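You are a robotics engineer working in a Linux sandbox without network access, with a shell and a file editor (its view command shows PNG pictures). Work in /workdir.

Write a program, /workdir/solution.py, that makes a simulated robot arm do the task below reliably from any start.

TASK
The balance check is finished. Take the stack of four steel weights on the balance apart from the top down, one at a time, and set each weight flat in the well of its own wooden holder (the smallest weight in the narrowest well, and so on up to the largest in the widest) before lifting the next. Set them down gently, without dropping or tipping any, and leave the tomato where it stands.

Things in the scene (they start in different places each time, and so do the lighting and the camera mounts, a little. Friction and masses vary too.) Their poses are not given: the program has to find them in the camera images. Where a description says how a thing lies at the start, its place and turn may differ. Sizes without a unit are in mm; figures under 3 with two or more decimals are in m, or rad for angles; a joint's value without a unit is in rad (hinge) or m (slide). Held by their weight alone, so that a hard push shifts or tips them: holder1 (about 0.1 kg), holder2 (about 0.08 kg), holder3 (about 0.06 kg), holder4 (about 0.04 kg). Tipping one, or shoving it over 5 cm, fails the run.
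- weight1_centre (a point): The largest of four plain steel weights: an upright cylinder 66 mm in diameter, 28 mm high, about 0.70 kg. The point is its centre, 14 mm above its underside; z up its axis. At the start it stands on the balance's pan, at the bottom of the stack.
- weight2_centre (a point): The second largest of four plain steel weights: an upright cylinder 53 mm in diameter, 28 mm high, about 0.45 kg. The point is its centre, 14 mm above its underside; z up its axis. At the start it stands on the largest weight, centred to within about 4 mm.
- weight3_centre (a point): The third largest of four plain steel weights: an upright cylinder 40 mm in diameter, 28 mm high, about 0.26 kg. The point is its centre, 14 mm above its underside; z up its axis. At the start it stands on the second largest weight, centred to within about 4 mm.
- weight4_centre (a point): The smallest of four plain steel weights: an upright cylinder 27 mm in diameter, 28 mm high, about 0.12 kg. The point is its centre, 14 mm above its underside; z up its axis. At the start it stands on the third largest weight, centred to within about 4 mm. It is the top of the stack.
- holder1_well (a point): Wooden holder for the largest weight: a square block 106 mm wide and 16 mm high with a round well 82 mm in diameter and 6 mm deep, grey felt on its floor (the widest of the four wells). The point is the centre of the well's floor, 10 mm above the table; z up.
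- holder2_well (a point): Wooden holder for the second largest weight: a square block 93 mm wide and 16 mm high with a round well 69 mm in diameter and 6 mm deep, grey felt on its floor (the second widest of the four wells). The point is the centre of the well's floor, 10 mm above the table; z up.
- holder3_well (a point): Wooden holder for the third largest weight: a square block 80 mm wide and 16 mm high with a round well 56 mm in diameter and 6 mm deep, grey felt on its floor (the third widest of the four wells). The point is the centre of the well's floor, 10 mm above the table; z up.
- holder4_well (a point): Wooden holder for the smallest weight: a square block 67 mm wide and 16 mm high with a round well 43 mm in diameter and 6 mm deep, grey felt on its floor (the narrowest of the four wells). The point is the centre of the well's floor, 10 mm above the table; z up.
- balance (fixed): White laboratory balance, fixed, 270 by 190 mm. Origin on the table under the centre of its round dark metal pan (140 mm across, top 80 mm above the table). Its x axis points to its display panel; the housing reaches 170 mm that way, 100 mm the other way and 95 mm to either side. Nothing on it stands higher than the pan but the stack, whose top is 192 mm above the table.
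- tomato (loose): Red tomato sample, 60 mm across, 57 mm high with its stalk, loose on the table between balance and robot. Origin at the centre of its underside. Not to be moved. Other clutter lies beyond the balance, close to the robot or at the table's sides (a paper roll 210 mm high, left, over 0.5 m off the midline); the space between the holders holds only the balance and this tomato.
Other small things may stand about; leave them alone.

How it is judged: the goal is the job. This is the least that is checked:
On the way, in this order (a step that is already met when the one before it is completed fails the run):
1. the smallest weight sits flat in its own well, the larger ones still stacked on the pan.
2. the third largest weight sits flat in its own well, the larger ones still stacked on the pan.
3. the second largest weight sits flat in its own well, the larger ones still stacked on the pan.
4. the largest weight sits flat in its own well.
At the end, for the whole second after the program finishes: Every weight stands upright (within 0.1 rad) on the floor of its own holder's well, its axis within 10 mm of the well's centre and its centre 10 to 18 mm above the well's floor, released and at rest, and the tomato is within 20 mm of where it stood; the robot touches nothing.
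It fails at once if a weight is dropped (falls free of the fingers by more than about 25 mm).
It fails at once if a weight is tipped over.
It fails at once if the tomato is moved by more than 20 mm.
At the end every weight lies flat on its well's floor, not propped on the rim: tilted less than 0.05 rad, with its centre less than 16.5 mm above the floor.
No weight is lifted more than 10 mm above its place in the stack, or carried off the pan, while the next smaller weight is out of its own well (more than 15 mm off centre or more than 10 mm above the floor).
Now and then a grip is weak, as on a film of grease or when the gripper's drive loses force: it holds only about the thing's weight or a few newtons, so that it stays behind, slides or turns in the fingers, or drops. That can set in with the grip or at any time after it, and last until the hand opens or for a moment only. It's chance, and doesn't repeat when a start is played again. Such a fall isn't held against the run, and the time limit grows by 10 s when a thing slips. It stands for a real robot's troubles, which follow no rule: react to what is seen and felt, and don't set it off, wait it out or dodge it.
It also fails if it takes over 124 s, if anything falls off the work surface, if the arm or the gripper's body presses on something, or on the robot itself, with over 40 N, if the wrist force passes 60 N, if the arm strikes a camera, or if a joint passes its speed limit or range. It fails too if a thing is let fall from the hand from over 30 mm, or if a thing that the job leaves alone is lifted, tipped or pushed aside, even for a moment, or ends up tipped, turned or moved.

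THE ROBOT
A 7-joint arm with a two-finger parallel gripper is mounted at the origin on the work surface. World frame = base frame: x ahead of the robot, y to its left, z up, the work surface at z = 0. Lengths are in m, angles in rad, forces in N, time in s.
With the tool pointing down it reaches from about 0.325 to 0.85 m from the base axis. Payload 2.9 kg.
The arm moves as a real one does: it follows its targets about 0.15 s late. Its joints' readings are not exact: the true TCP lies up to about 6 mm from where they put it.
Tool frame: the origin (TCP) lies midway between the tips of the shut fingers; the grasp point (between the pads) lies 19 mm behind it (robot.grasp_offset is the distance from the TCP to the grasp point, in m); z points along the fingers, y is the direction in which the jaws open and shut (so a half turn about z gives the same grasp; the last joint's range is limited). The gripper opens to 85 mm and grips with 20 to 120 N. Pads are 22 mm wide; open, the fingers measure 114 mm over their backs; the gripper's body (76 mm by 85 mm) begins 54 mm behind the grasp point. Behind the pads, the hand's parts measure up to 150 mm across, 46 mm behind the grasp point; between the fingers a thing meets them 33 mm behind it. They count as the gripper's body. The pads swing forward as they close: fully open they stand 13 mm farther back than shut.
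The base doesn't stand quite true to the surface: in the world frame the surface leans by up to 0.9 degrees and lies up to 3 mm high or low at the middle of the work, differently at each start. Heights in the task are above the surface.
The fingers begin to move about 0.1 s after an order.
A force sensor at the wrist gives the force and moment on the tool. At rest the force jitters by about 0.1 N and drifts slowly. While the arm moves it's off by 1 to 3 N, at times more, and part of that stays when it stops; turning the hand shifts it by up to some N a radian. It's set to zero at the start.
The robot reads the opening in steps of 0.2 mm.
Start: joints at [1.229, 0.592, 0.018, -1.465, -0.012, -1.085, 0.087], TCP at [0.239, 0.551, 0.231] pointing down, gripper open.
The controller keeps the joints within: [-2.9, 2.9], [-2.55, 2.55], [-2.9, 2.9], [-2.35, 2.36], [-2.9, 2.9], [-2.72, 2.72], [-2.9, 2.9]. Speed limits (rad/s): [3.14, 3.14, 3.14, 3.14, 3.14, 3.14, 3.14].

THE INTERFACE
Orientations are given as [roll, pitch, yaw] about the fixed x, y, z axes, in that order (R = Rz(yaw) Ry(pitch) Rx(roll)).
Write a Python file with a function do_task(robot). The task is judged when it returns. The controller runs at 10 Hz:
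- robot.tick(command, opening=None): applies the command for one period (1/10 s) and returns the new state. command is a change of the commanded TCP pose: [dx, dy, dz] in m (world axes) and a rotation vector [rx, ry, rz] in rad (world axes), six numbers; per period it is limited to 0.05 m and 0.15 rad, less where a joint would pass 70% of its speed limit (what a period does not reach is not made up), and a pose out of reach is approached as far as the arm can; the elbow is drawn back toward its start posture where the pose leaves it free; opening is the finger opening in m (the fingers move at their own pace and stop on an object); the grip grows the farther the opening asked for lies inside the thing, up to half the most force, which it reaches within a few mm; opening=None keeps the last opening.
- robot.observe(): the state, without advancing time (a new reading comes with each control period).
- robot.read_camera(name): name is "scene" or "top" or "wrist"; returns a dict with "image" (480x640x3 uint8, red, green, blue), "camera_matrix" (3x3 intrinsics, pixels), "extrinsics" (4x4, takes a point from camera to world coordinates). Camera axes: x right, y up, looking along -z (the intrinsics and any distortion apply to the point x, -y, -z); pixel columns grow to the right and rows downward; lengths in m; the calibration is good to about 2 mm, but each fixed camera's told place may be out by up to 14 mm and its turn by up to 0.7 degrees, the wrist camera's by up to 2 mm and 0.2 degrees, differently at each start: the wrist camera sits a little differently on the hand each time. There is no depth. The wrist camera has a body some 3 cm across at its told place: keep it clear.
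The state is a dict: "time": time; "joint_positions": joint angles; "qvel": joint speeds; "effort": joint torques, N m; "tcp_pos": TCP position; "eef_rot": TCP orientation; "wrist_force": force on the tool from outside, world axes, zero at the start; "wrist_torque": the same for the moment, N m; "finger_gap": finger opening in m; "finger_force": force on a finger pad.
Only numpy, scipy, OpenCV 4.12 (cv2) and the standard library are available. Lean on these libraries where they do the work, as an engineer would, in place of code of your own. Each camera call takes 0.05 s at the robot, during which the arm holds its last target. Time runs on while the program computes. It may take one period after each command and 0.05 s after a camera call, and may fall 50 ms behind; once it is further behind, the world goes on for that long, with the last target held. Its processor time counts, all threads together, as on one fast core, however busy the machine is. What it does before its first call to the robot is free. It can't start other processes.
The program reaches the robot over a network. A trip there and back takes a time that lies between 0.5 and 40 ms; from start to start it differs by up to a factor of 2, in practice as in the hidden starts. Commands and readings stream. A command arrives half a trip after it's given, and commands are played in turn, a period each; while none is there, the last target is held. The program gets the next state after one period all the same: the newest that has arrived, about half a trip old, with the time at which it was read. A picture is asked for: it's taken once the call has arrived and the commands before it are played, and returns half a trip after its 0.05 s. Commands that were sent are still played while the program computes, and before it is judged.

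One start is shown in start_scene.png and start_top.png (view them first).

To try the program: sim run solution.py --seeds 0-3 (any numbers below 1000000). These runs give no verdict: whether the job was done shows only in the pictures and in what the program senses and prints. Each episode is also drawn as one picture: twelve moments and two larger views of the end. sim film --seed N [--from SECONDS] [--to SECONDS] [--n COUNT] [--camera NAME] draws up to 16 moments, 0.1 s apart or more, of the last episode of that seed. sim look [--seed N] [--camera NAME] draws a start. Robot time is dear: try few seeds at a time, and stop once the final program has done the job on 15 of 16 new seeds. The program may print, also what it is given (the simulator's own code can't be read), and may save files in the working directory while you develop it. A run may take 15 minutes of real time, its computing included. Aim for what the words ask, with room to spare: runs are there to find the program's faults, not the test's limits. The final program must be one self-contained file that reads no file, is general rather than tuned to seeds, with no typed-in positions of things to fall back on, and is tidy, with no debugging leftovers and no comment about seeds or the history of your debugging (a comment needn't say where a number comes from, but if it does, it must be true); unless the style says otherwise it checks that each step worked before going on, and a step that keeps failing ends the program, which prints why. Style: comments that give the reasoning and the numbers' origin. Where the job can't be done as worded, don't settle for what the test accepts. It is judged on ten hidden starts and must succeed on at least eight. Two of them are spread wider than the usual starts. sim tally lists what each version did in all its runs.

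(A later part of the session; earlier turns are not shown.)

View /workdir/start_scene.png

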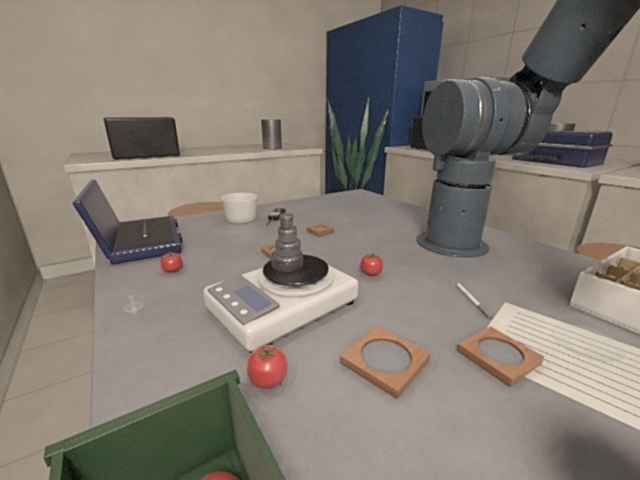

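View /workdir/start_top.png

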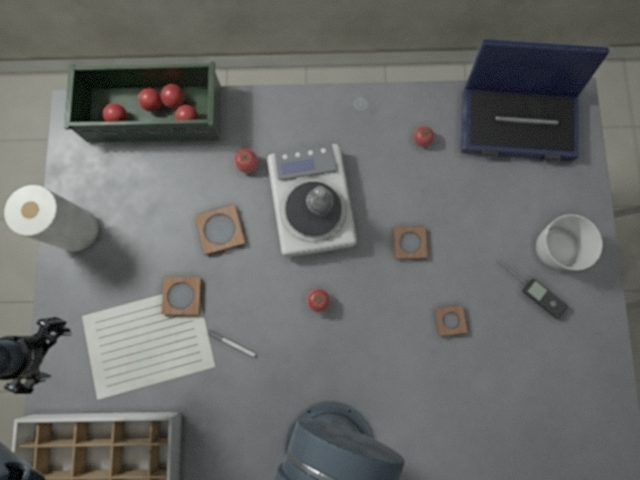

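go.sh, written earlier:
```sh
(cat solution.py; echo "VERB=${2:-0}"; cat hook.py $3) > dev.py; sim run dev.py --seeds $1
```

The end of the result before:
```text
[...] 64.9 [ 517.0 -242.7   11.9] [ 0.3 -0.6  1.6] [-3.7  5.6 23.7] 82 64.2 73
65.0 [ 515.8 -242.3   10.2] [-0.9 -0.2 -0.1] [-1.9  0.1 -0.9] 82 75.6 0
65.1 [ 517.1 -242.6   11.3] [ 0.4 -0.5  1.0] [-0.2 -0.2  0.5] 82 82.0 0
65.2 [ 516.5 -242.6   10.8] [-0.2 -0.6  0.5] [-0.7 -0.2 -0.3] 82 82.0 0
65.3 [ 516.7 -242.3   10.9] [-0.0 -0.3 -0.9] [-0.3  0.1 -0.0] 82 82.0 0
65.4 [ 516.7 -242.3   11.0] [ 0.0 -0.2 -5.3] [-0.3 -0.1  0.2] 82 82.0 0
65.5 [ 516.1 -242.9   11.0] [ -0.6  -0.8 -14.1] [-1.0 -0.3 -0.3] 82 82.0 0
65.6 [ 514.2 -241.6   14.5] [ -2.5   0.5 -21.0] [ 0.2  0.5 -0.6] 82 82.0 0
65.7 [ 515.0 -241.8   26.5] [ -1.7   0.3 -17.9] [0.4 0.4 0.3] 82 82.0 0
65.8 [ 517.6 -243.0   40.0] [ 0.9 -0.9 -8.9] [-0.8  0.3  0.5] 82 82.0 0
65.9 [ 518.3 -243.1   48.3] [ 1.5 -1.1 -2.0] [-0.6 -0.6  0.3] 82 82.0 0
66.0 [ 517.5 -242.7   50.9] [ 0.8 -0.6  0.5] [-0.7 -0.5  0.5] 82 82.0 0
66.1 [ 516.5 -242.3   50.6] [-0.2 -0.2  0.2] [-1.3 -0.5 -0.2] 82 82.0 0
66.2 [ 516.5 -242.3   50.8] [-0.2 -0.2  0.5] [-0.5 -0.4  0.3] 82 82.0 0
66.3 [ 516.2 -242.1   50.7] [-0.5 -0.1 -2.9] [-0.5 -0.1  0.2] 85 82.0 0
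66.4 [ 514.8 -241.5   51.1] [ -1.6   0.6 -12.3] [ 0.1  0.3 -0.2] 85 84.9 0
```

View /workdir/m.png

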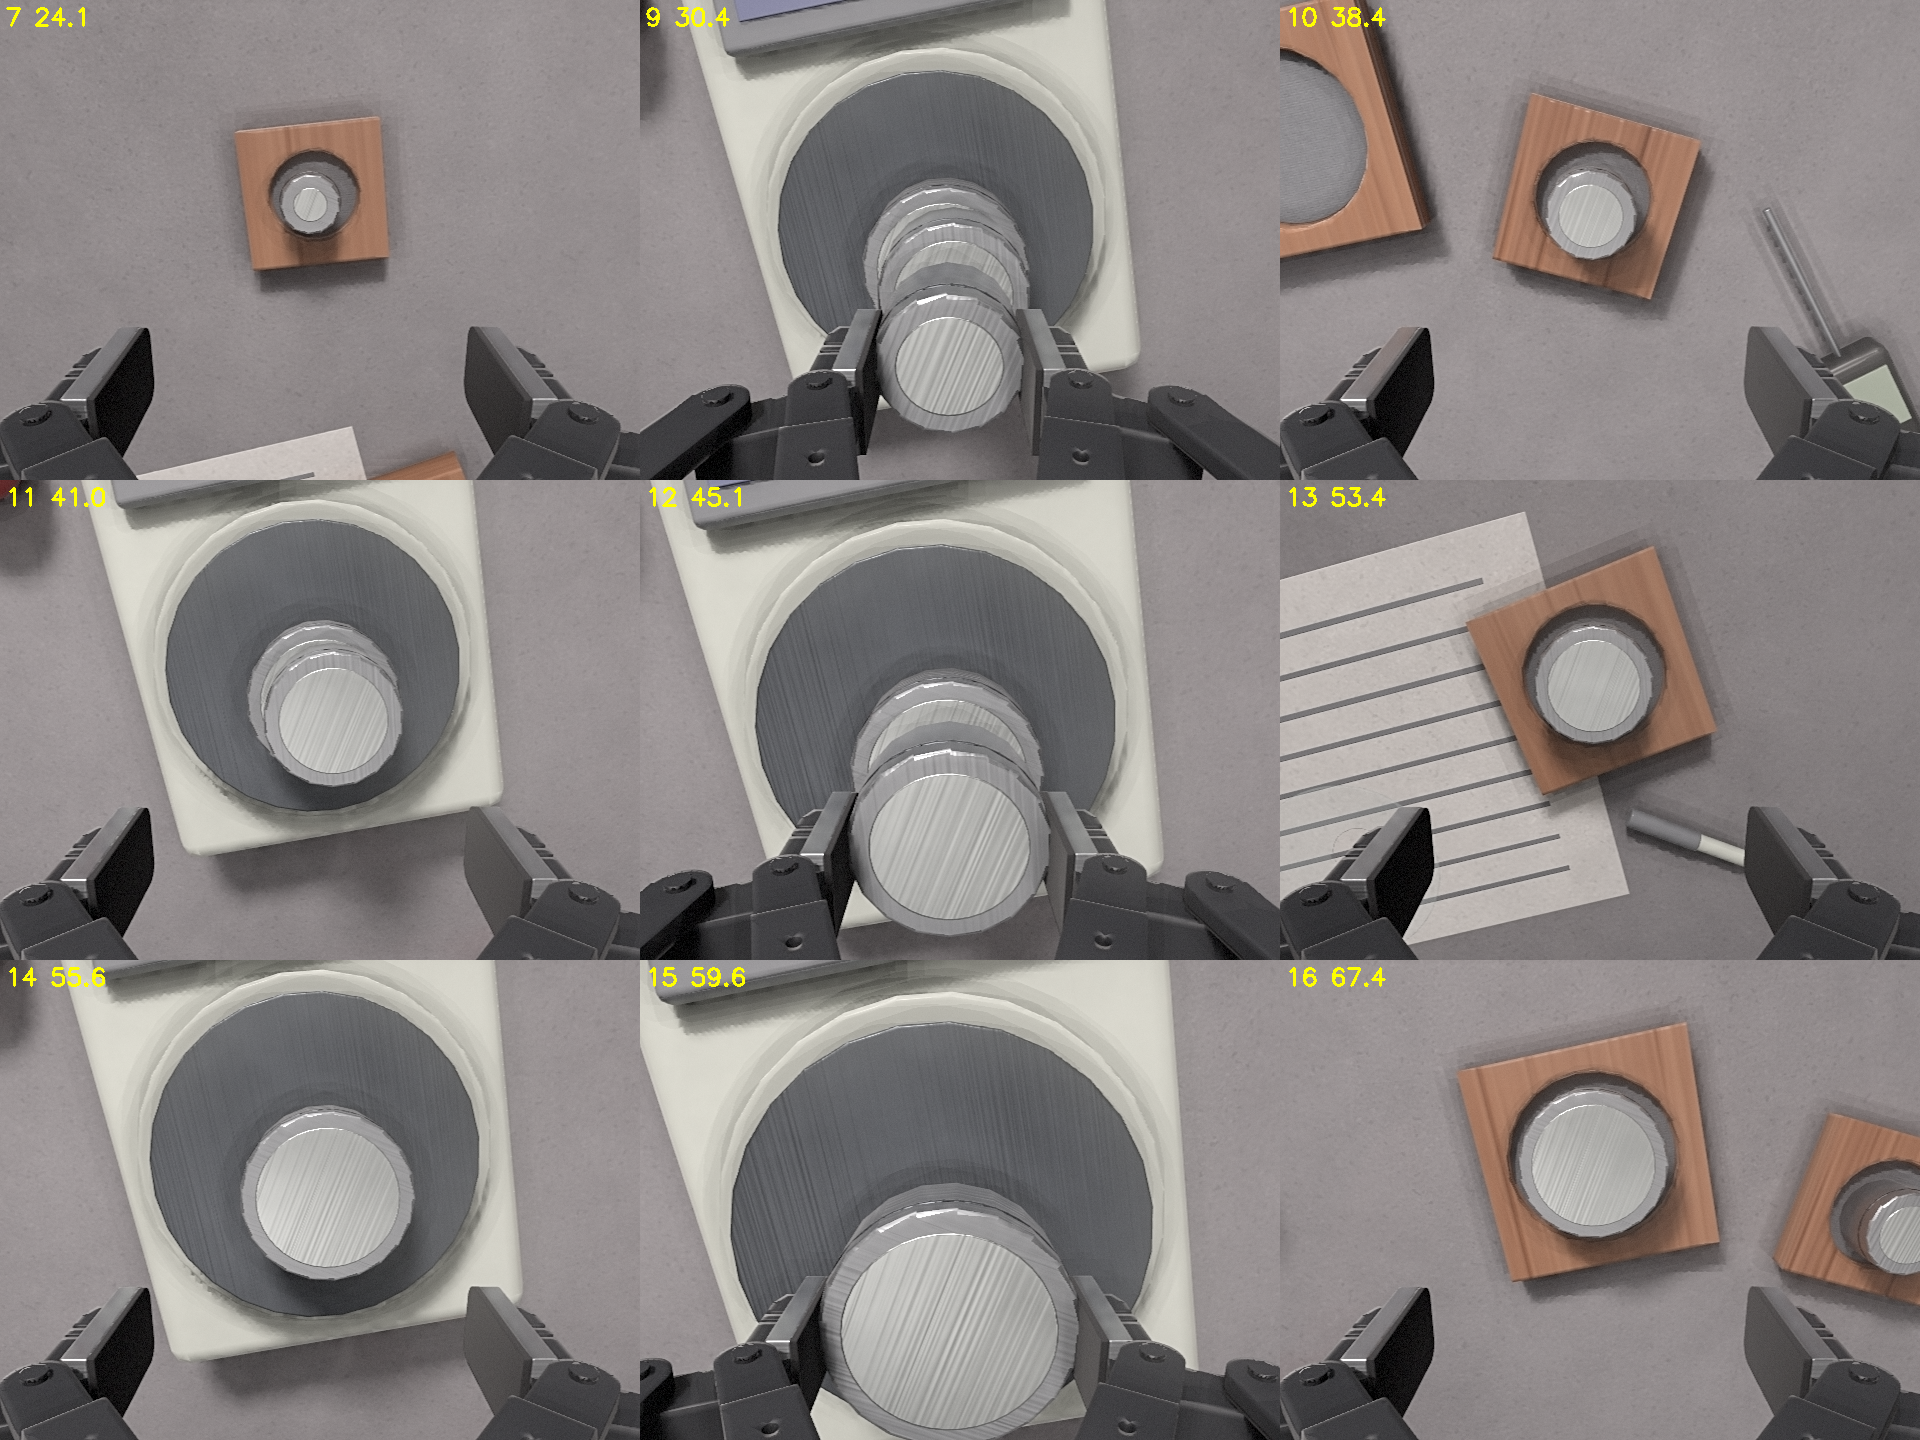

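```bash
cd /workdir; python3 - <<'E'
s=open('solution.py').read()
def rep(a,b):
    global s
    assert s.count(a)==1,a
    s=s.replace(a,b)
def span(a,b,new):
    global s
    i=s.index(a);j=s.index(b,i);s=s[:i]+new+s[j:]
rep("DIAMETER / 2 * 0.545","DIAMETER / 2 - 0.0062")
rep("plus 5 mm for errors. That leaves 17 mm between the pads.\nTIP_CLEARANCE = 0.011","plus 6 mm for errors. That leaves 16 mm between the pads.\nTIP_CLEARANCE = 0.012")
rep("if score < 0.25:","if score < 0.45:")
rep('''class Slipped(Exception):
    """The weight has left the fingers."""''','''class Mishap(Exception):
    """An attempt went wrong; the weight must be looked for and gripped afresh."""''')
rep('''        # Empty fingers run on to the opening asked for, 8 mm inside the weight.
        if self.held and self.state["finger_gap"] < self.held - 0.005:
            self.held = None
            raise Slipped
''','''        # A grip reads 2 mm under the diameter; empty fingers run on to 10 mm under it.
        if self.held and self.state["finger_gap"] < self.held - 0.007:
            self.held = None
            raise Mishap("slipped out of the fingers")
''')
rep("aim=None, speed=0.35, opening=None):","aim=None, speed=0.35, opening=None, settle=True):")
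rep("""first, opening)
        self.settle()""","""first, opening)
        if settle:
            self.settle()""")
rep("for n in range(7):","for n in range(5):")
span("    def lower_until_touch","# -------",'''    def sink(self, lowest, speed, force):
        """Go straight down; stop and give True if the upward force grows by so much."""
        before = self.state["wrist_force"][2]
        heights = np.arange(self.target[2], lowest, -speed * PERIOD)[1:]
        for z in [*heights, lowest, lowest, lowest]:  # the arm arrives two periods late
            self.step(at_height(self.target, z))
            if self.state["wrist_force"][2] - before > force:
                return True
        return False

    def ease_off(self, opening=None):
        """After a touch: the target has run ahead of the arm and would press on."""
        self.step(at_height(self.target, self.position[2] + 0.001), opening=opening)


''')
span("    def pick(","def do_task",'''    def pick(self, k, top, yaw):
        """Grip weight k and lift it clear; give the offset from the TCP to its top."""
        arm = self.arm
        opening = min(DIAMETER[k] + 0.022, OPEN)
        arm.move(top + (0.007 - tip_setback(opening)) * UP, aim=pointing_down(yaw),
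                 speed=0.12, opening=opening)
        # Slow enough to stop in time should a fingertip land on something.
        if arm.sink(top[2] - HEIGHT + TIP_CLEARANCE - tip_setback(DIAMETER[k]), 0.025, 5):
            arm.ease_off()
            raise Mishap("could not be reached, as a finger met something")
        arm.set_fingers(DIAMETER[k] - 0.010)
        if abs(arm.state["finger_gap"] - DIAMETER[k]) > 0.005:
            raise Mishap("was not between the fingers")
        arm.held = DIAMETER[k]
        offset = top - arm.position
        arm.move(arm.target + 0.020 * UP, speed=0.10)
        return self.in_hand(k, offset)

    def in_hand(self, k, offset):
        """Measure anew the offset from the TCP to the held weight's top."""
        top = self.arm.position + offset
        seen = measure_weight(self.arm.look(), k, top, 0.015, top[2] - np.arange(0, 0.016, 0.005))
        if seen is not None:
            print("   inhand", offset*1e3, (seen - self.arm.position)*1e3)
        return offset if seen is None else seen - self.arm.position

    def place(self, k, offset):
        """Carry the held weight to its holder, lower it until it bears, and let go."""
        arm, holder = self.arm, self.holders[k]
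        seat = holder.well + HEIGHT * UP - offset
        here = arm.target
        level = self.pan[2] + 0.02 + HEIGHT - offset[2]
        out = here + at_height(seat - here, 0.0) * min(0.08 / distance(seat, here), 1)
        arm.move(at_height(out, max(level, here[2])), at_height(seat, level), seat + 0.018 * UP,
                 aim=pointing_down(holder.yaw), speed=0.25)
        seat = holder.well + HEIGHT * UP - self.in_hand(k, offset)
        arm.move(seat + 0.007 * UP, speed=0.05, settle=False)
        if not arm.sink(seat[2] - 0.010, 0.008, 3):
            print("no touch")
        print("   touch", (arm.position - seat)*1e3)
        self.release(k)

    def release(self, k):
        """Let go and rise. The fingers part only a little until they have risen 5 mm,
        since tips that reached into the well would jam in it and lift the holder."""
        arm = self.arm
        arm.held = None
        arm.ease_off(DIAMETER[k] + 0.004)
        for rise in (0, 0.002, 0.003, 0, 0):
            arm.step(arm.target + rise * UP)
        arm.move(arm.target + 0.03 * UP, speed=0.15, opening=DIAMETER[k] + 0.018, settle=False)

    def transfer(self, k):
        """Bring weight k into its well, starting over from wherever it gets to on a slip."""
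        holder = self.holders[k]
        top = self.find_on_stack(k)
        if top is None:
            raise Failure(f"the {NAMES[k]} weight is not to be seen on the pan")
        for _ in range(ATTEMPTS):
            try:
                self.place(k, self.pick(k, top, holder.yaw))
            except Mishap as mishap:
                print(f"{self.arm.state['time']:.1f} s: the {NAMES[k]} weight {mishap}.")
                near = self.arm.position
                self.arm.move(self.arm.target + 0.04 * UP, opening=OPEN)
                self.arm.look("top"); self.arm.look("scene")
                top = self.find_fallen(k, near)
                continue
            view = self.survey_holder(k)
            top = measure_weight(view, k, holder.well + HEIGHT * UP, 0.03)
            if top is None:
                top = self.find_fallen(k, holder.well)
            off = top - holder.well - HEIGHT * UP
            print(k, "off", off * 1000, self.arm.state['time'])
            if distance(top, holder.well) < 0.0065:
                return
        raise Failure(f"the {NAMES[k]} weight is not in its well after {ATTEMPTS} attempts")


''')
open('solution.py','w').write(s)
E
python3 t3.py; sh go.sh 2-7
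```

```text
d/r_77382.pkl 5 0 0.65 rim- 0.76 0.99 disc 0.544 1.0 -0.4
d/r_77382.pkl 6 0 0.65 rim- 0.76 0.99 disc 0.544 0.99 -0.4
d/r_77382.pkl 7 0 0.41 rim- 0.62 0.92 disc 0.513 0.84 2.5
d/r_77382.pkl 8 0 0.35 rim- 0.87 0.92 disc 0.476 0.77 3.5
d/r_77382.pkl 9 0 0.33 rim- 1.4 0.96 disc 0.584 0.79 -2.3
d/r_5489.pkl 5 0 0.67 rim- 0.72 0.94 disc 0.534 1.0 -1.5
d/r_5489.pkl 6 0 0.67 rim- 0.73 0.95 disc 0.535 0.98 -2.1
d/r_5489.pkl 7 0 0.72 rim- 1.01 1.0 disc 0.52 1.0 -6.6
d/r_5489.pkl 8 1 0.70 rim- 0.84 0.97 disc 0.688 1.0 -0.3
d/r_5489.pkl 9 1 0.69 rim- 0.58 0.95 disc 0.693 1.0 3.5
d/r_5489.pkl 10 1 0.71 rim- 1.13 1.0 disc 0.671 1.0 -4.8
d/r_5489.pkl 11 2 0.73 rim- 0.69 0.96 disc 0.768 1.0 -1.4
d/r_5489.pkl 12 2 0.69 rim- 0.32 0.99 disc 0.774 1.0 1.3
d/r_5489.pkl 13 2 0.71 rim- 1.21 1.0 disc 0.749 1.0 -3.9
d/r_5489.pkl 14 3 0.78 rim- 0.42 1.0 disc 0.816 0.98 1.6
d/r_5489.pkl 15 3 0.63 rim- 0.35 0.93 disc 0.822 0.96 1.0
d/r_5489.pkl 16 3 0.68 rim- 1.23 1.0 disc 0.795 1.0 -3.9
seed 2: ran (78.48 s, 1.29 s of it while the program computed)
  peaks (forces smoothed over 0.04 s; joint_speed as a share of its limit): {'wrist_N': 15.38, 'joint_speed': 0.33}
  printed:
      16.0 measure_weight 6 0 None
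       inhand [-0.3  0.3 16.9] [ 0.6 -0.2 20.3]
       touch [-0.6  0.3  2.3]
    0 off [-1.9  1.6 -1.7] 22.225
       inhand [-0.4  0.5 18. ] [-1.6 -0.   0.9]
    28.6 s: the third largest weight slipped out of the fingers.
    36.0 s: the third largest weight slipped out of the fingers.
       inhand [-0.6  0.5 17.9] [-0.4  0.  17.9]
       inhand [-0.4  0.  17.9] [ 0.1 -0.3 19. ]
       touch [-0.2  0.1  2.3]
    1 off [-1.9  1.4 -5.5] 50.7333
       inhand [-0.7  0.5 20. ] [ 0.4  0.  22.3]
       inhand [ 0.4  0.  22.3] [-0.2  0.2 21.1]
       touch [ 0.3 -0.8 -4.7]
    2 off [ 1.8 -0.5 -4.7] 64.1917
       inhand [-1.3  0.5 22.4] [-0.5  0.1 24.3]
       inhand [-0.5  0.1 24.3] [-0.8  0.2 23.9]
       touch [-0.1 -0.5 -2.3]
    3 off [ 1.2 -0.5 -2. ] 77.0417
    All four weights are in their wells.
    rec 13837
seed 3: ran (2.11 s, 0.56 s of it while the program computed)
  peaks (forces smoothed over 0.04 s; joint_speed as a share of its limit): {'wrist_N': 0.16, 'joint_speed': 0.0}
  printed:
    Stopped: the top camera does not show four holders.
    rec 96183
seed 4: ran (22.97 s, 1.58 s of it while the program computed)
  peaks (forces smoothed over 0.04 s; joint_speed as a share of its limit): {'wrist_N': 5.87, 'joint_speed': 0.25}
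  printed:
       inhand [-0.4 -0.  16.6] [-2.4  0.3  0.5]
    16.4 s: the smallest weight slipped out of the fingers.
      18.7 measure_weight 9 0 None
      20.0 measure_weight 10 0 None
      21.7 measure_weight 11 0 None
    Stopped: the smallest weight is lost.
    rec 93773
seed 5: ran (2.12 s, 0.57 s of it while the program computed)
  peaks (forces smoothed over 0.04 s; joint_speed as a share of its limit): {'wrist_N': 0.14, 'joint_speed': 0.0}
  printed:
    Stopped: the top camera does not show four holders.
    rec 82551
seed 6: ran (66.81 s, 0.27 s of it while the program computed)
  peaks (forces smoothed over 0.04 s; joint_speed as a share of its limit): {'wrist_N': 24.19, 'joint_speed': 0.48}
  printed:
       inhand [-0.4  0.3 16.2] [-0.5 -0.2 17.2]
       inhand [-0.5 -0.2 17.2] [-1.6 -0.2 15. ]
       touch [ 0.3 -0.7 -7.1]
    0 off [ 1.7 -0.4 -8.2] 25.7167
       inhand [-0.5  0.1 17.9] [-0.6 -0.9 19.7]
       inhand [-0.6 -0.9 19.7] [-0.9 -0.8 18.7]
       touch [ 0.2  0.2 -0.6]
    1 off [ 0.6  2.  -5.6] 39.7667
       inhand [-0.7 -0.2 19.4] [ 0.6 -0.2 20.9]
       inhand [ 0.6 -0.2 20.9] [ 0.3 -0.2 20.4]
       touch [ 0.3 -0.2 -4.4]
    2 off [ 1.1 -0.  -4.8] 53.225
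       inhand [-0.8  0.1 22.3] [ 0.1 -0.3 24. ]
       inhand [ 0.1 -0.3 24. ] [-0.1 -0.3 23.7]
       touch [-0.1  1.3 -4. ]
    3 off [ 0.3  0.6 -4.6] 65.375
    All four weights are in their wells.
    rec 21659
seed 7: ran (2.13 s, 0.59 s of it while the program computed)
  peaks (forces smoothed over 0.04 s; joint_speed as a share of its limit): {'wrist_N': 0.13, 'joint_speed': 0.0}
  printed:
    Stopped: the top camera does not show four holders.
    rec 28349
seed 2 drawn, picture: /workdir/pics/film_12_2.png
seed 4 drawn, picture: /workdir/pics/film_12_4.png
seed 6 drawn, picture: /workdir/pics/film_12_6.png
6 run
```

```bash
cd /workdir; python3 lg.py 13837 26.3 29 34.3 36.3; echo; python3 lg.py 93773 14 17; python3 sh.py 13837 6 7 10 13 14 8; cp m.png m1.png; python3 sh.py 93773 6 7 9;  python3 - <<'E'
from solution import *
import pickle
o=[]
for i in (96183,82551,28349):
    L,S,C=pickle.load(open(f'd/r_{i}.pkl','rb'));v=View(S[0][2]);im=v.rgb[...,::-1].copy()
    m=v.wood();w=np.clip(v.warmth()*600+60,0,255).astype(np.uint8)
    o.append(np.vstack([im[130:370],np.dstack([w,w,(m*255).astype(np.uint8)])[130:370]]))
cv2.imwrite('m.png',np.vstack([cv2.imread('m1.png'),cv2.imread('m.png'),np.hstack(o)]))
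E
```

View /workdir/m.png

```text
26.4 [593.6  -7.7 146.7] [ 0.5 -0.1  4.3] [-0.2 -0.3 -0.1] 62 62.0 0
26.4 [593.3  -7.7 144.2] [ 0.2 -0.1  3.2] [-0.4 -0.5 -0.1] 62 62.0 0
26.6 [592.9  -7.7 142.0] [-0.2 -0.1  1.1] [-0.3 -0.5 -0.4] 62 62.0 0
26.6 [592.7  -7.7 141.2] [-0.4 -0.1  0.2] [-0.3 -0.5  0.0] 62 62.0 0
26.8 [592.8  -7.7 141.3] [-0.3 -0.2  0.3] [-0.3 -0.6  0.4] 30 62.0 0
26.9 [592.7  -7.7 141.1] [-0.5 -0.1  0.1] [-0.1 -0.6  0.0] 30 50.0 0
26.9 [593.5  -7.7 141.7] [ 0.4 -0.1  0.7] [ 2.2 -0.8 -1.7] 30 38.1 61
27.1 [593.2  -7.8 141.5] [ 0.0 -0.2  0.5] [0.2 0.7 5.4] 30 38.1 61
27.1 [593.2  -7.7 141.4] [ 0.0 -0.1 -0.3] [-0.2  0.3  6.1] 30 38.1 62
27.2 [592.8  -7.7 140.8] [-0.4 -0.1 -3.1] [ 0.1 -0.2  0.6] 30 39.5 10
27.4 [592.8  -7.6 140.9] [-0.3 -0.1 -7.5] [-0.5 -0.3 -0.3] 30 39.5 10
27.4 [592.7  -7.7 141.0] [ -0.4  -0.1 -12.6] [ 0.5 -0.1 -1.3] 30 39.5 9
27.6 [588.8  -7.9 144.2] [ -4.3  -0.3 -13.8] [-1.0 -0.5 -1.1] 30 39.5 8
27.6 [588.6  -8.2 151.2] [-4.6 -0.6 -9.0] [-1.5 -1.2 -1.0] 30 39.5 6
27.8 [591.5  -8.1 158.0] [-1.7 -0.5 -3.0] [-0.4  0.2 -0.1] 30 39.0 9
27.9 [592.3  -7.9 160.6] [-0.8 -0.3 -0.4] [-0.7 -0.9 -0.5] 30 38.6 10
27.9 [592.3  -7.8 160.8] [-0.8 -0.2 -0.2] [-0.4 -0.4  0.2] 30 38.6 10
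28.1 [592.3  -7.8 160.9] [-0.9 -0.2 -0.1] [-0.7 -0.7 -1.0] 30 38.6 10
28.1 [592.3  -7.7 160.9] [-0.8 -0.2 -0.1] [-0.6 -0.6 -0.9] 30 38.6 10
28.2 [592.4  -7.7 160.9] [-0.8 -0.1 -0.0] [-0.4 -0.8 -0.9] 30 38.6 10
28.4 [592.4  -7.7 160.9] [ 0.5 -2.6 -0.0] [-0.5 -0.3 -0.6] 30 38.6 10
28.5 [592.5  -7.6 161.1] [  4.0 -10.0   0.1] [-0.1 -0.5 -1.4] 30 38.3 10
28.6 [593.4  -4.9 164.0] [ 12.0 -22.0   3.0] [ 2.0 -1.8  0.5] 30 30.3 0
28.7 [585.2   8.9 163.0] [ 3.8 -8.3 -0.2] [ 1.2 -2.8  5.2] 85 30.0 3
28.8 [581.9  18.2 163.8] [ 0.5  1.1 -6.0] [ 0.1  1.2 -0.2] 85 42.0 0
28.9 [582.8  16.9 167.9] [  1.4  -0.2 -13.1] [-0.4 -0.0  0.1] 85 56.9 0
34.3 [589.9  -0.1 154.7] [1.9 0.0 4.8] [-0.5 -0.2  0.5] 62 62.0 0
34.4 [591.1   0.0 152.9] [3.1 0.1 5.5] [-0.7 -0.1  0.1] 62 62.0 0
34.5 [591.8   0.1 150.8] [3.7 0.1 5.9] [-0.1  0.3  0.3] 62 62.0 0
34.6 [589.7  -0.1 147.3] [ 1.7 -0.0  3.8] [-0.5 -0.2 -0.3] 62 62.0 0
34.7 [588.6  -0.2 144.8] [ 0.5 -0.1  1.3] [-1.0 -0.0 -0.5] 62 62.0 0
34.8 [588.2  -0.2 143.9] [ 0.1 -0.2  0.4] [-0.4 -0.3  0.1] 62 62.0 0
34.9 [588.1  -0.2 143.9] [ 0.1 -0.2  0.4] [-0.5 -0.2 -0.0] 30 62.0 0
35.0 [587.9  -0.3 143.7] [-0.2 -0.2  0.3] [-0.3 -0.2 -0.2] 30 50.0 0
35.1 [588.6  -0.2 144.3] [ 0.6 -0.2  0.9] [ 2.2 -0.2 -1.9] 30 38.1 60
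35.2 [588.3  -0.3 144.1] [ 0.3 -0.2  0.7] [0.4 0.8 5.3] 30 38.1 61
35.3 [588.3  -0.3 144.1] [ 0.2 -0.2 -0.1] [0.2 0.3 5.8] 30 38.1 61
35.4 [587.9  -0.3 143.7] [-0.2 -0.2 -2.7] [ 0.0 -0.1  0.6] 30 39.3 19
35.5 [587.9  -0.3 143.7] [-0.2 -0.2 -7.2] [-0.3 -0.0  0.7] 30 39.3 18
35.6 [587.7  -0.2 143.7] [ -0.4  -0.2 -12.3] [ 1.4 -0.1 -0.5] 30 39.3 18
35.7 [582.8  -0.5 146.1] [ -5.2  -0.5 -14.4] [-0.8 -0.1 -2.6] 30 39.3 16
35.8 [583.6  -0.6 153.4] [-4.4 -0.5 -9.3] [-0.4 -0.4 -0.5] 30 39.3 11
35.9 [586.6  -0.3 160.4] [-1.4 -0.2 -3.0] [-0.5 -0.3 -1.2] 30 38.1 17
36.0 [588.1  -0.1 163.9] [ 0.0 -0.0  0.4] [-0.6 -0.1  1.0] 30 30.0 0
36.1 [587.0  -0.3 163.4] [-1.1 -0.2 -2.3] [-0.8  0.1 -0.4] 85 30.0 0
36.2 [586.3  -0.2 164.1] [-1.7 -0.1 -8.3] [-0.3 -0.0 -0.6] 85 42.0 0

14.0 [629.9  -1.3 181.9] [ 0.9 -0.0  4.8] [-0.3  1.1  0.6] 49 49.0 0
14.1 [629.4  -1.3 179.1] [ 0.4 -0.1  4.5] [ 0.7  1.1 -0.4] 49 49.0 0
14.2 [629.1  -1.3 176.6] [ 0.1 -0.1  4.4] [0.1 0.5 0.4] 49 49.0 0
14.3 [628.8  -1.4 174.0] [-0.1 -0.1  2.2] [-0.1  1.0 -0.5] 49 49.0 0
14.4 [628.4  -1.4 172.2] [-0.5 -0.1  0.5] [ 0.4  0.6 -0.0] 49 49.0 0
14.5 [628.5  -1.4 172.0] [-0.4 -0.1  0.2] [0.2 0.3 0.3] 49 49.0 0
14.6 [628.6  -1.4 171.9] [-0.4 -0.2  0.2] [0.2 0.6 0.3] 17 49.0 0
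14.7 [628.5  -1.4 171.8] [-0.5 -0.1  0.1] [ 0.1  0.7 -0.1] 17 38.3 0
14.8 [628.7  -1.5 172.1] [-0.2 -0.3  0.4] [-1.5 -0.2  0.5] 17 25.1 59
14.9 [628.8  -1.4 172.0] [-0.1 -0.2  0.3] [0.2 0.7 4.6] 17 25.1 59
15.0 [628.8  -1.4 172.0] [-0.1 -0.2 -0.5] [0.3 0.5 4.4] 17 25.1 59
15.1 [628.5  -1.3 171.5] [-0.4 -0.0 -3.1] [0.0 0.2 0.5] 17 26.6 9
15.2 [628.6  -1.1 171.5] [-0.4  0.2 -7.6] [ 0.3  0.4 -0.5] 17 26.6 7
15.3 [628.7  -1.3 171.5] [ -0.3  -0.0 -12.8] [ 1.1  0.7 -0.7] 17 26.6 7
15.4 [624.5  -1.5 173.6] [ -4.5  -0.2 -15.2] [-0.1  0.1 -1.3] 17 26.6 6
15.5 [624.8  -1.6 180.9] [ -4.1  -0.3 -10.1] [-0.2  0.4 -0.9] 17 26.6 5
15.6 [627.7  -1.4 188.3] [-1.2 -0.2 -3.4] [ 0.2  0.7 -0.1] 17 26.4 6
15.7 [628.3  -1.4 191.2] [-0.7 -0.2 -0.5] [-0.1  0.2 -0.4] 17 25.9 7
15.8 [628.2  -1.5 191.5] [-0.7 -0.3 -0.2] [0.1 0.7 0.3] 17 25.9 7
15.9 [628.2  -1.5 191.6] [-0.8 -0.3 -0.1] [ 0.0  0.6 -0.8] 17 25.9 7
16.1 [628.2  -1.5 191.7] [ 0.3  2.2 -0.0] [-0.1  0.6 -0.7] 17 25.9 7
16.2 [628.3  -2.4 191.7] [ 3.3  8.7 -0.0] [-0.4  1.2 -0.8] 17 25.9 7
16.3 [628.6  -6.5 193.4] [ 9.7 19.4  1.7] [0.3 2.3 1.8] 17 24.9 2
16.4 [623.2 -16.4 194.3] [12.2 29.2  3.0] [-0.6  1.9  0.1] 17 17.1 0
16.5 [615.5 -34.2 193.0] [ 4.4 11.4 -0.5] [-1.4  0.4  0.4] 85 17.1 0
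16.6 [610.4 -47.3 194.4] [-0.6 -1.8 -5.8] [-0.5 -2.8 -0.6] 85 27.8 0
16.7 [611.5 -46.5 197.4] [  0.4  -1.0 -13.9] [ 0.2  0.1 -0.3] 85 42.7 0
16.8 [608.5 -47.0 202.9] [ -2.5  -1.4 -19.5] [-1.1  0.4 -0.9] 85 57.6 0
16.9 [608.3 -46.8 214.9] [ -2.7  -1.3 -14.1] [-0.5  1.9  0.1] 85 71.7 0
17.0 [610.6 -47.4 226.4] [-0.4 -1.9 -4.9] [0.4 0.2 0.7] 85 84.4 0
```

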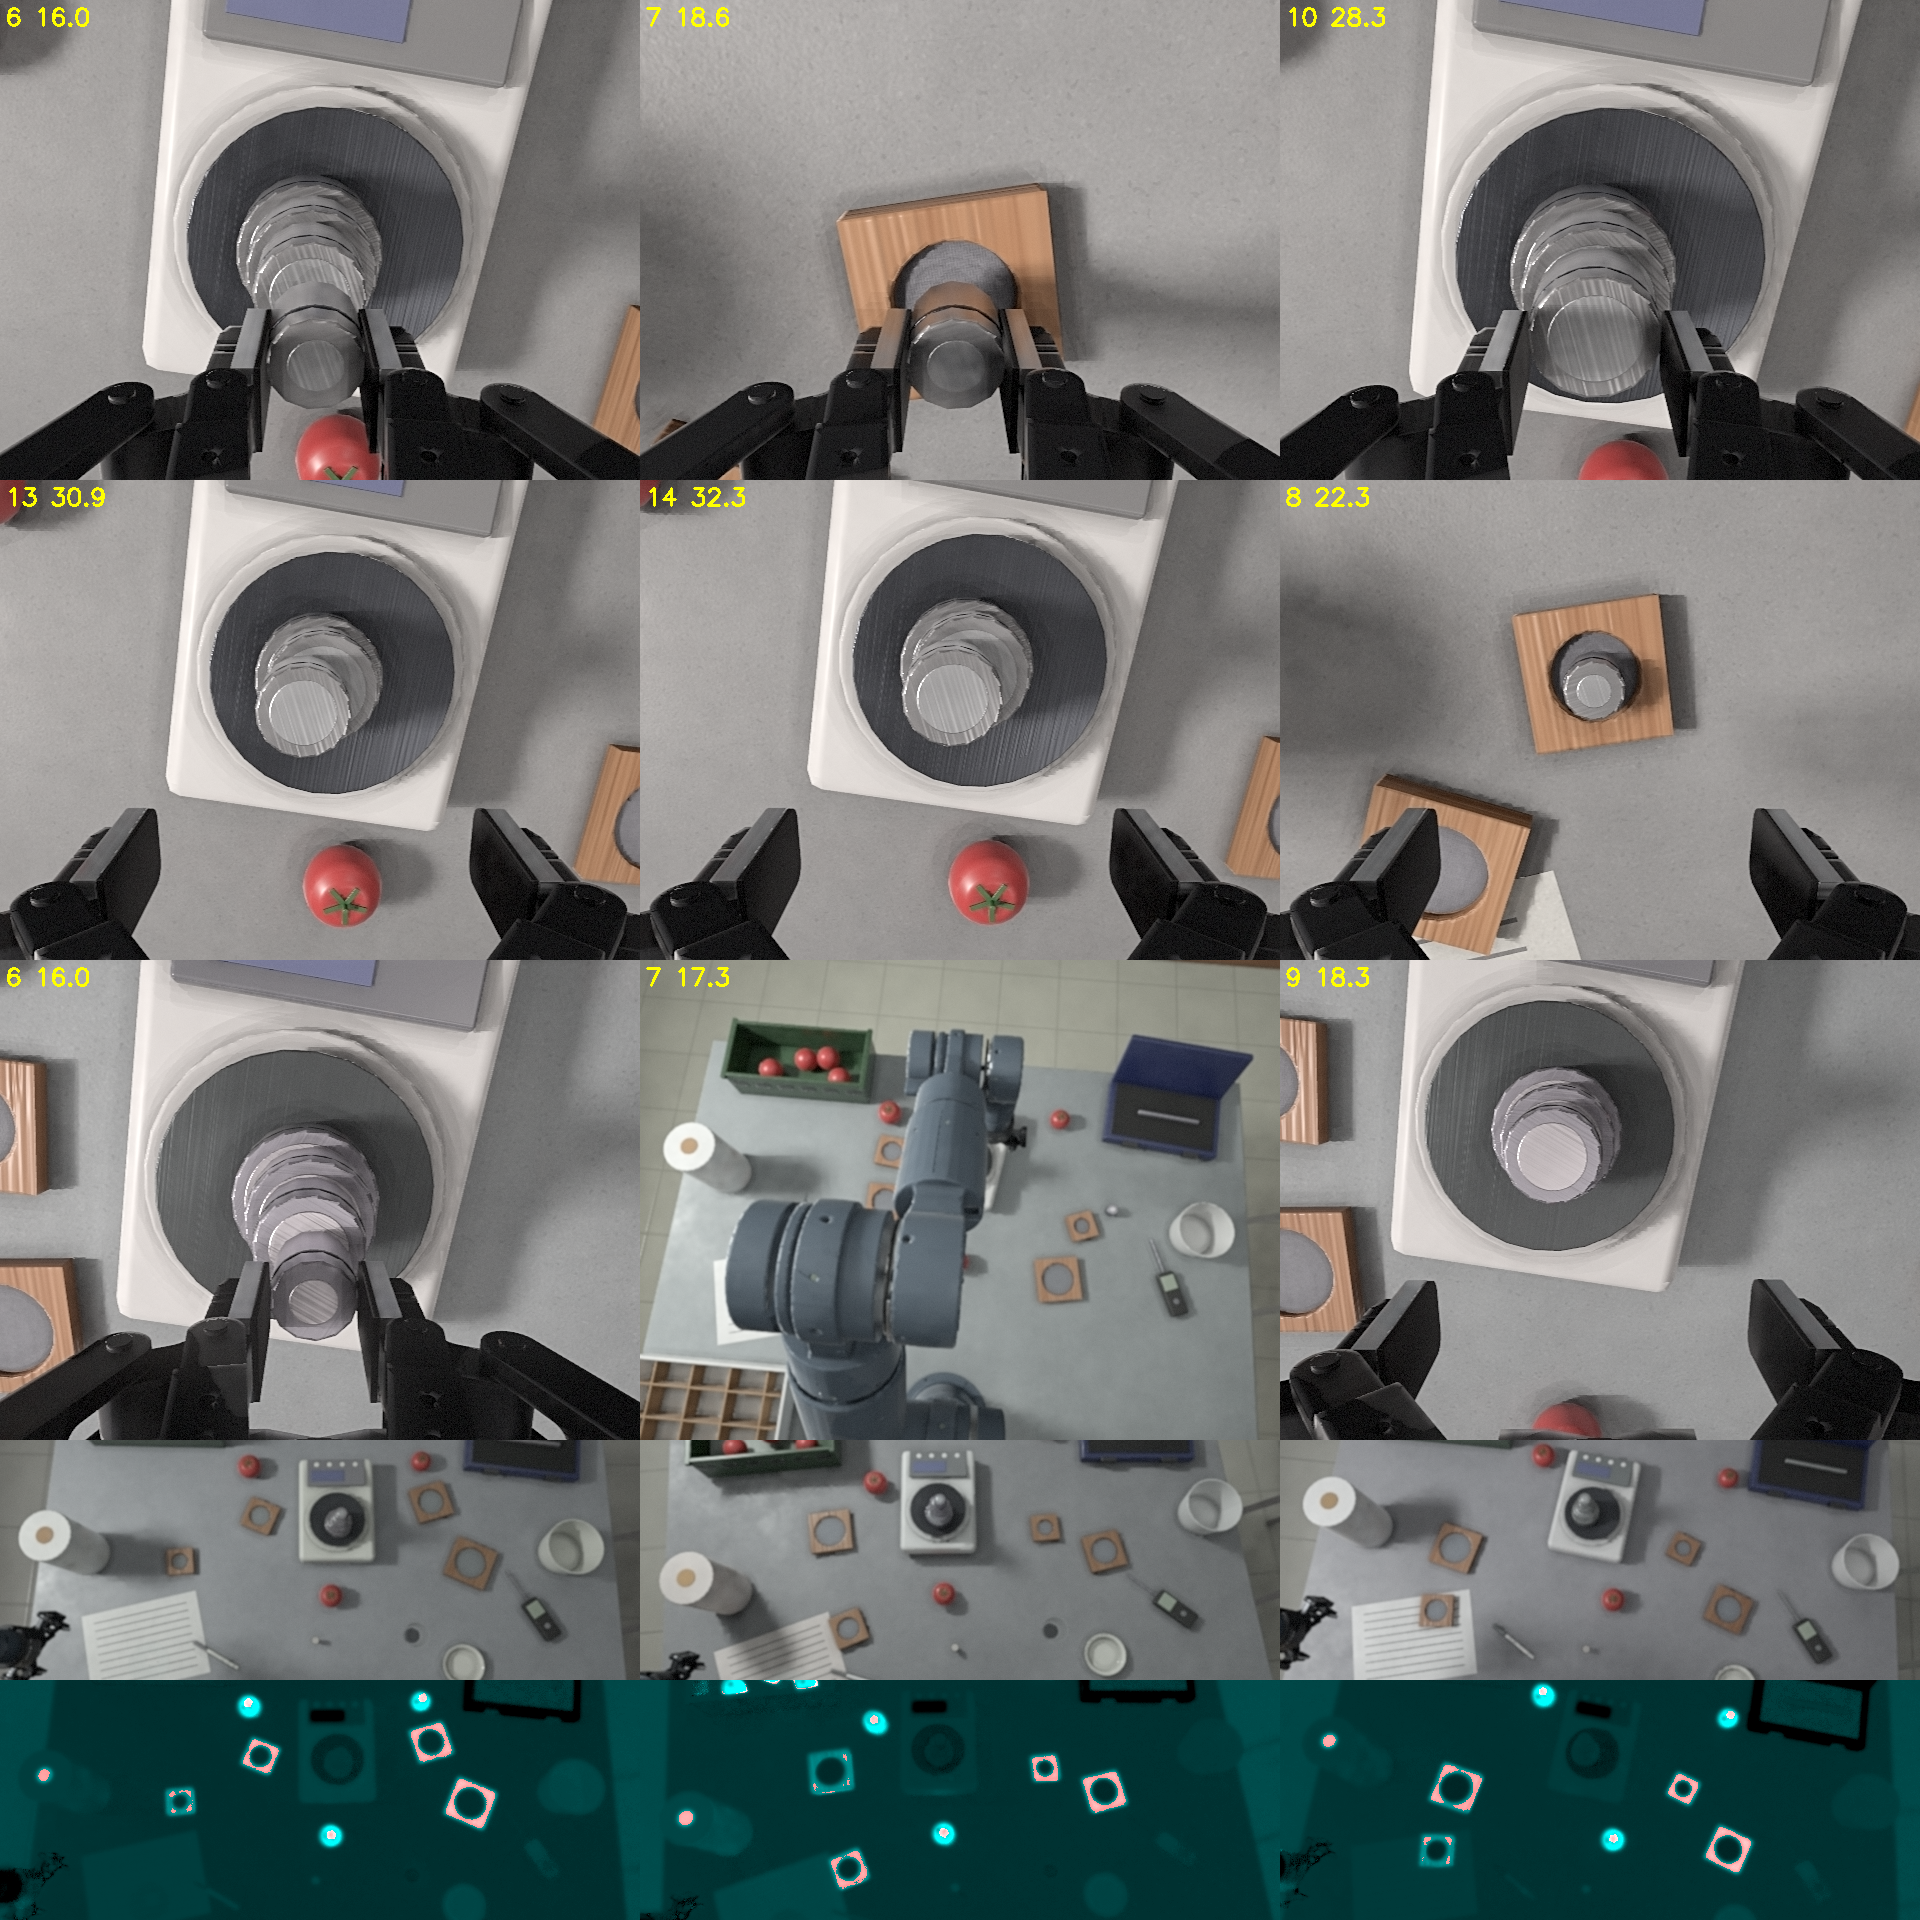

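```bash
cd /workdir; cat > ed.py <<'E'
s=open('solution.py').read()
def rep(a,b):
    global s
    assert s.count(a)==1,a
    s=s.replace(a,b)
def span(a,b,new):
    global s
    i=s.index(a);j=s.index(b,i);s=s[:i]+new+s[j:]
def save(): open('solution.py','w').write(s)
E
python3 - <<'E'
from ed import *
span("    def warmth","def polar_grid",'''    def warmth(self):
        """Excess of red, whatever the brightness: 0 on grey, 0.1 to 0.3 on wood
        (the less the more it glares), and still more on a tomato."""
        red, green, blue = cv2.split(self.rgb.astype(np.float32))
        rest = (green + blue) / 2
        return (red - rest) / (red + rest + 10)


''')
span("def well_score","def table_plan",'''def holder_score(warmth, k, step):
    """Normalised correlation of a plan with holder k's top, averaged over all turns."""
    half = HOLDER_HALF[k]
    r, _ = polar_grid(1.5 * half, step)
    wood = (r > WELL_RADIUS[k]) * np.maximum(1 - np.arccos(half / np.maximum(r, half)) * 4 / np.pi, 0)
    window = (r < 1.5 * half) / np.sum(r < 1.5 * half)
    wood -= np.sum(wood * window)
    wood /= np.sqrt(np.sum(wood**2 * window))
    variance = cv2.filter2D(warmth**2, -1, window) - cv2.filter2D(warmth, -1, window)**2
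    # The added variance keeps faint patterns on the bare table from scoring.
    return cv2.filter2D(warmth, -1, wood * window) / np.sqrt(variance + 0.02**2)


''')
span("def ring_mean","def peak","")
rep('''    wood, grid = table_plan(top, top.wood(), HOLDER_HEIGHT, step)
    scores = np.array([well_score(wood, k, step) for k in range(4)])''','''    warmth, grid = table_plan(top, np.minimum(top.warmth(), 0.25), HOLDER_HEIGHT, step)
    scores = np.array([holder_score(warmth, k, step) for k in range(4)])''')
rep("red = top.colour_mask((-20, 9), 0.45).astype(np.uint8)","red = (top.warmth() > 0.33).astype(np.uint8)")
rep('''    mask, warmth = view.wood(), view.warmth()
    wood, grid = view.plan(mask, guess + WELL_DEPTH * UP, 0.10, step)
    score = well_score(wood, k, step) - (distance(grid, guess) > 0.045)''','''    warmth = view.warmth()
    capped = np.minimum(warmth, 0.25)  # so that a tomato nearby does not outshine the wood
    plan, grid = view.plan(capped, guess + WELL_DEPTH * UP, 0.12, step)
    score = holder_score(plan, k, step) - (distance(grid, guess) > 0.05)''')
rep("view.sample(mask, inside)","view.sample(capped, inside)")
rep("angles[cover.argmax()]]","angles[cover.argmax()], 0.0]")
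rep("np.maximum(*hole) - WELL_RADIUS[k]]","WELL_RADIUS[k] - np.maximum(*hole)] - p[4]")
rep('''    floor.
    """''','''    floor. A fifth unknown, how far the colour bleeds past all edges, keeps that
    bleeding from being read as size and hence as height.
    """''')
rep("return pose if share","return pose[:4] if share")
rep("    return [places[i]","    global TB; TB=table\n    return [places[i]")
save()
E
cat > t4.py <<'E'
import solution
from solution import *
import pickle,glob
np.set_printoptions(precision=2,suppress=True,linewidth=150)
for f in sorted(glob.glob('d/r_*')):
    L,S,C=pickle.load(open(f,'rb'));v=View(S[0][2]);W=spot_holders(v);T=solution.TB
    print(f,T.max(1),np.sort(T,1)[:,-2],T[:,4:].max(),len(spot_tomatoes(v)))
    for j,(n,i,a,kw,o) in enumerate(C):
        if n=='measure_holder':
            p=measure_holder(View(S[i][2]),*a)
            w=C[j+1][4] if j+1<len(C) and C[j+1][1]==i else None
            print('   ',a[0],o[:3]*1e3,None if p is None else p[:3]*1e3,'' if w is None else (w-HEIGHT*UP)*1e3)
E
python3 t4.py
```

```text
d/r_13837.pkl [0.76 0.74 0.77 0.77] [0.53 0.59 0.57 0.6 ] 0.53066564 2
    1 [399.83 397.54  10.13] [400.91 397.65  11.55] 
    0 [503.77 315.     9.27] [503.34 315.04   8.05] 
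    3 [ 463.38 -276.      6.68] [ 463.12 -275.84    5.89] 
    2 [ 615.35 -360.44    8.07] [ 614.12 -360.55    6.42] 
    0 [505.06 313.53  11.23] [504.57 314.17  11.63] [503.12 315.13   9.49]
    1 [401.06 396.99  16.58] [400.24 396.93  11.73] [399.15 398.41  11.11]
    2 [ 614.94 -360.63    8.15] [ 614.42 -360.67    6.14] [ 616.78 -361.18    3.41]
    3 [ 463.13 -276.06    6.45] [ 462.73 -275.92    4.71] [ 464.31 -276.55    4.47]
d/r_21659.pkl [0.78 0.77 0.77 0.77] [0.48 0.54 0.56 0.58] 0.481593 3
    1 [455.52 442.55  13.13] [455.35 442.94  14.69] 
    3 [607.08 200.45  15.71] [606.6  200.73  13.62] 
    2 [ 517.26 -219.42   15.44] [ 516.82 -219.29   13.77] 
    0 [ 622.87 -323.37   14.12] [ 622.17 -323.12   11.27] 
    0 [ 622.62 -323.17   13.67] [ 621.97 -323.09   10.97] [ 624.35 -323.52    5.45]
    1 [455.33 441.5   17.73] [455.25 442.35  13.59] [455.96 443.46  12.09]
    2 [ 517.15 -219.13   15.24] [ 516.57 -219.15   12.51] [ 518.23 -219.16   10.46]
    3 [607.03 200.92  15.52] [606.32 200.94  12.42] [607.35 201.53  10.95]
d/r_28349.pkl [0.8  0.77 0.79 0.76] [0.46 0.54 0.53 0.59] 0.45616394 3
d/r_5489.pkl [0.78 0.79 0.78 0.78] [0.43 0.56 0.57 0.58] 0.43437943 2
    0 [528.03 360.58   8.72] [528.39 360.64   7.7 ] 
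    2 [317.89 305.79  13.86] [317.61 305.68  12.15] 
    3 [ 516.9 -240.8   10.8] [ 516.08 -241.01    9.96] 
    1 [ 489.3  -385.78    7.95] [ 488.55 -386.31   10.28] 
    0 [528.   360.27   9.03] [527.91 360.31   8.65] [528.59 362.22   2.42]
    1 [ 488.24 -386.01   12.9 ] [ 488.09 -386.01   11.77] [ 486.64 -384.51    8.11]
    2 [317.93 305.54  13.78] [317.68 305.56  12.56] [318.37 306.08   9.85]
    3 [ 516.76 -241.07   12.61] [ 516.67 -241.04   12.1 ] [ 518.03 -240.53    8.75]
d/r_77382.pkl [0.75 0.78 0.79 0.77] [0.52 0.56 0.54 0.57] 0.5176909 2
    0 [510.86 416.41  18.13] [510.5  417.09  15.61] 
    3 [375.45 306.44  16.93] [375.13 306.52  15.47] 
    2 [ 390.45 -240.46   11.32] [ 390.09 -240.34    9.7 ] 
    1 [ 519.56 -240.12   12.27] [ 518.91 -239.69   10.83] 
    0 [488.06 409.49  14.43] [488.48 410.32  13.4 ] [493.01 414.42  16.88]
    0 [488.48 410.08  18.95] [488.28 410.93  15.29] [513.14 417.51  16.65]
d/r_82551.pkl [0.78 0.78 0.77 0.74] [0.43 0.54 0.55 0.58] 0.42975575 2
d/r_93773.pkl [0.77 0.77 0.76 0.77] [0.47 0.54 0.58 0.54] 0.4318139 2
    2 [515.83 205.89  12.02] [515.34 206.39   9.53] 
    1 [654.65 204.66  12.34] [653.92 204.93   8.19] 
    3 [ 358.9  -254.94   14.83] [ 358.45 -254.68   12.9 ] 
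    0 [ 501.07 -310.14   14.26] [ 500.5  -309.8    11.16] 
d/r_96183.pkl [0.76 0.78 0.77 0.78] [0.41 0.54 0.56 0.6 ] 0.408308 3
```

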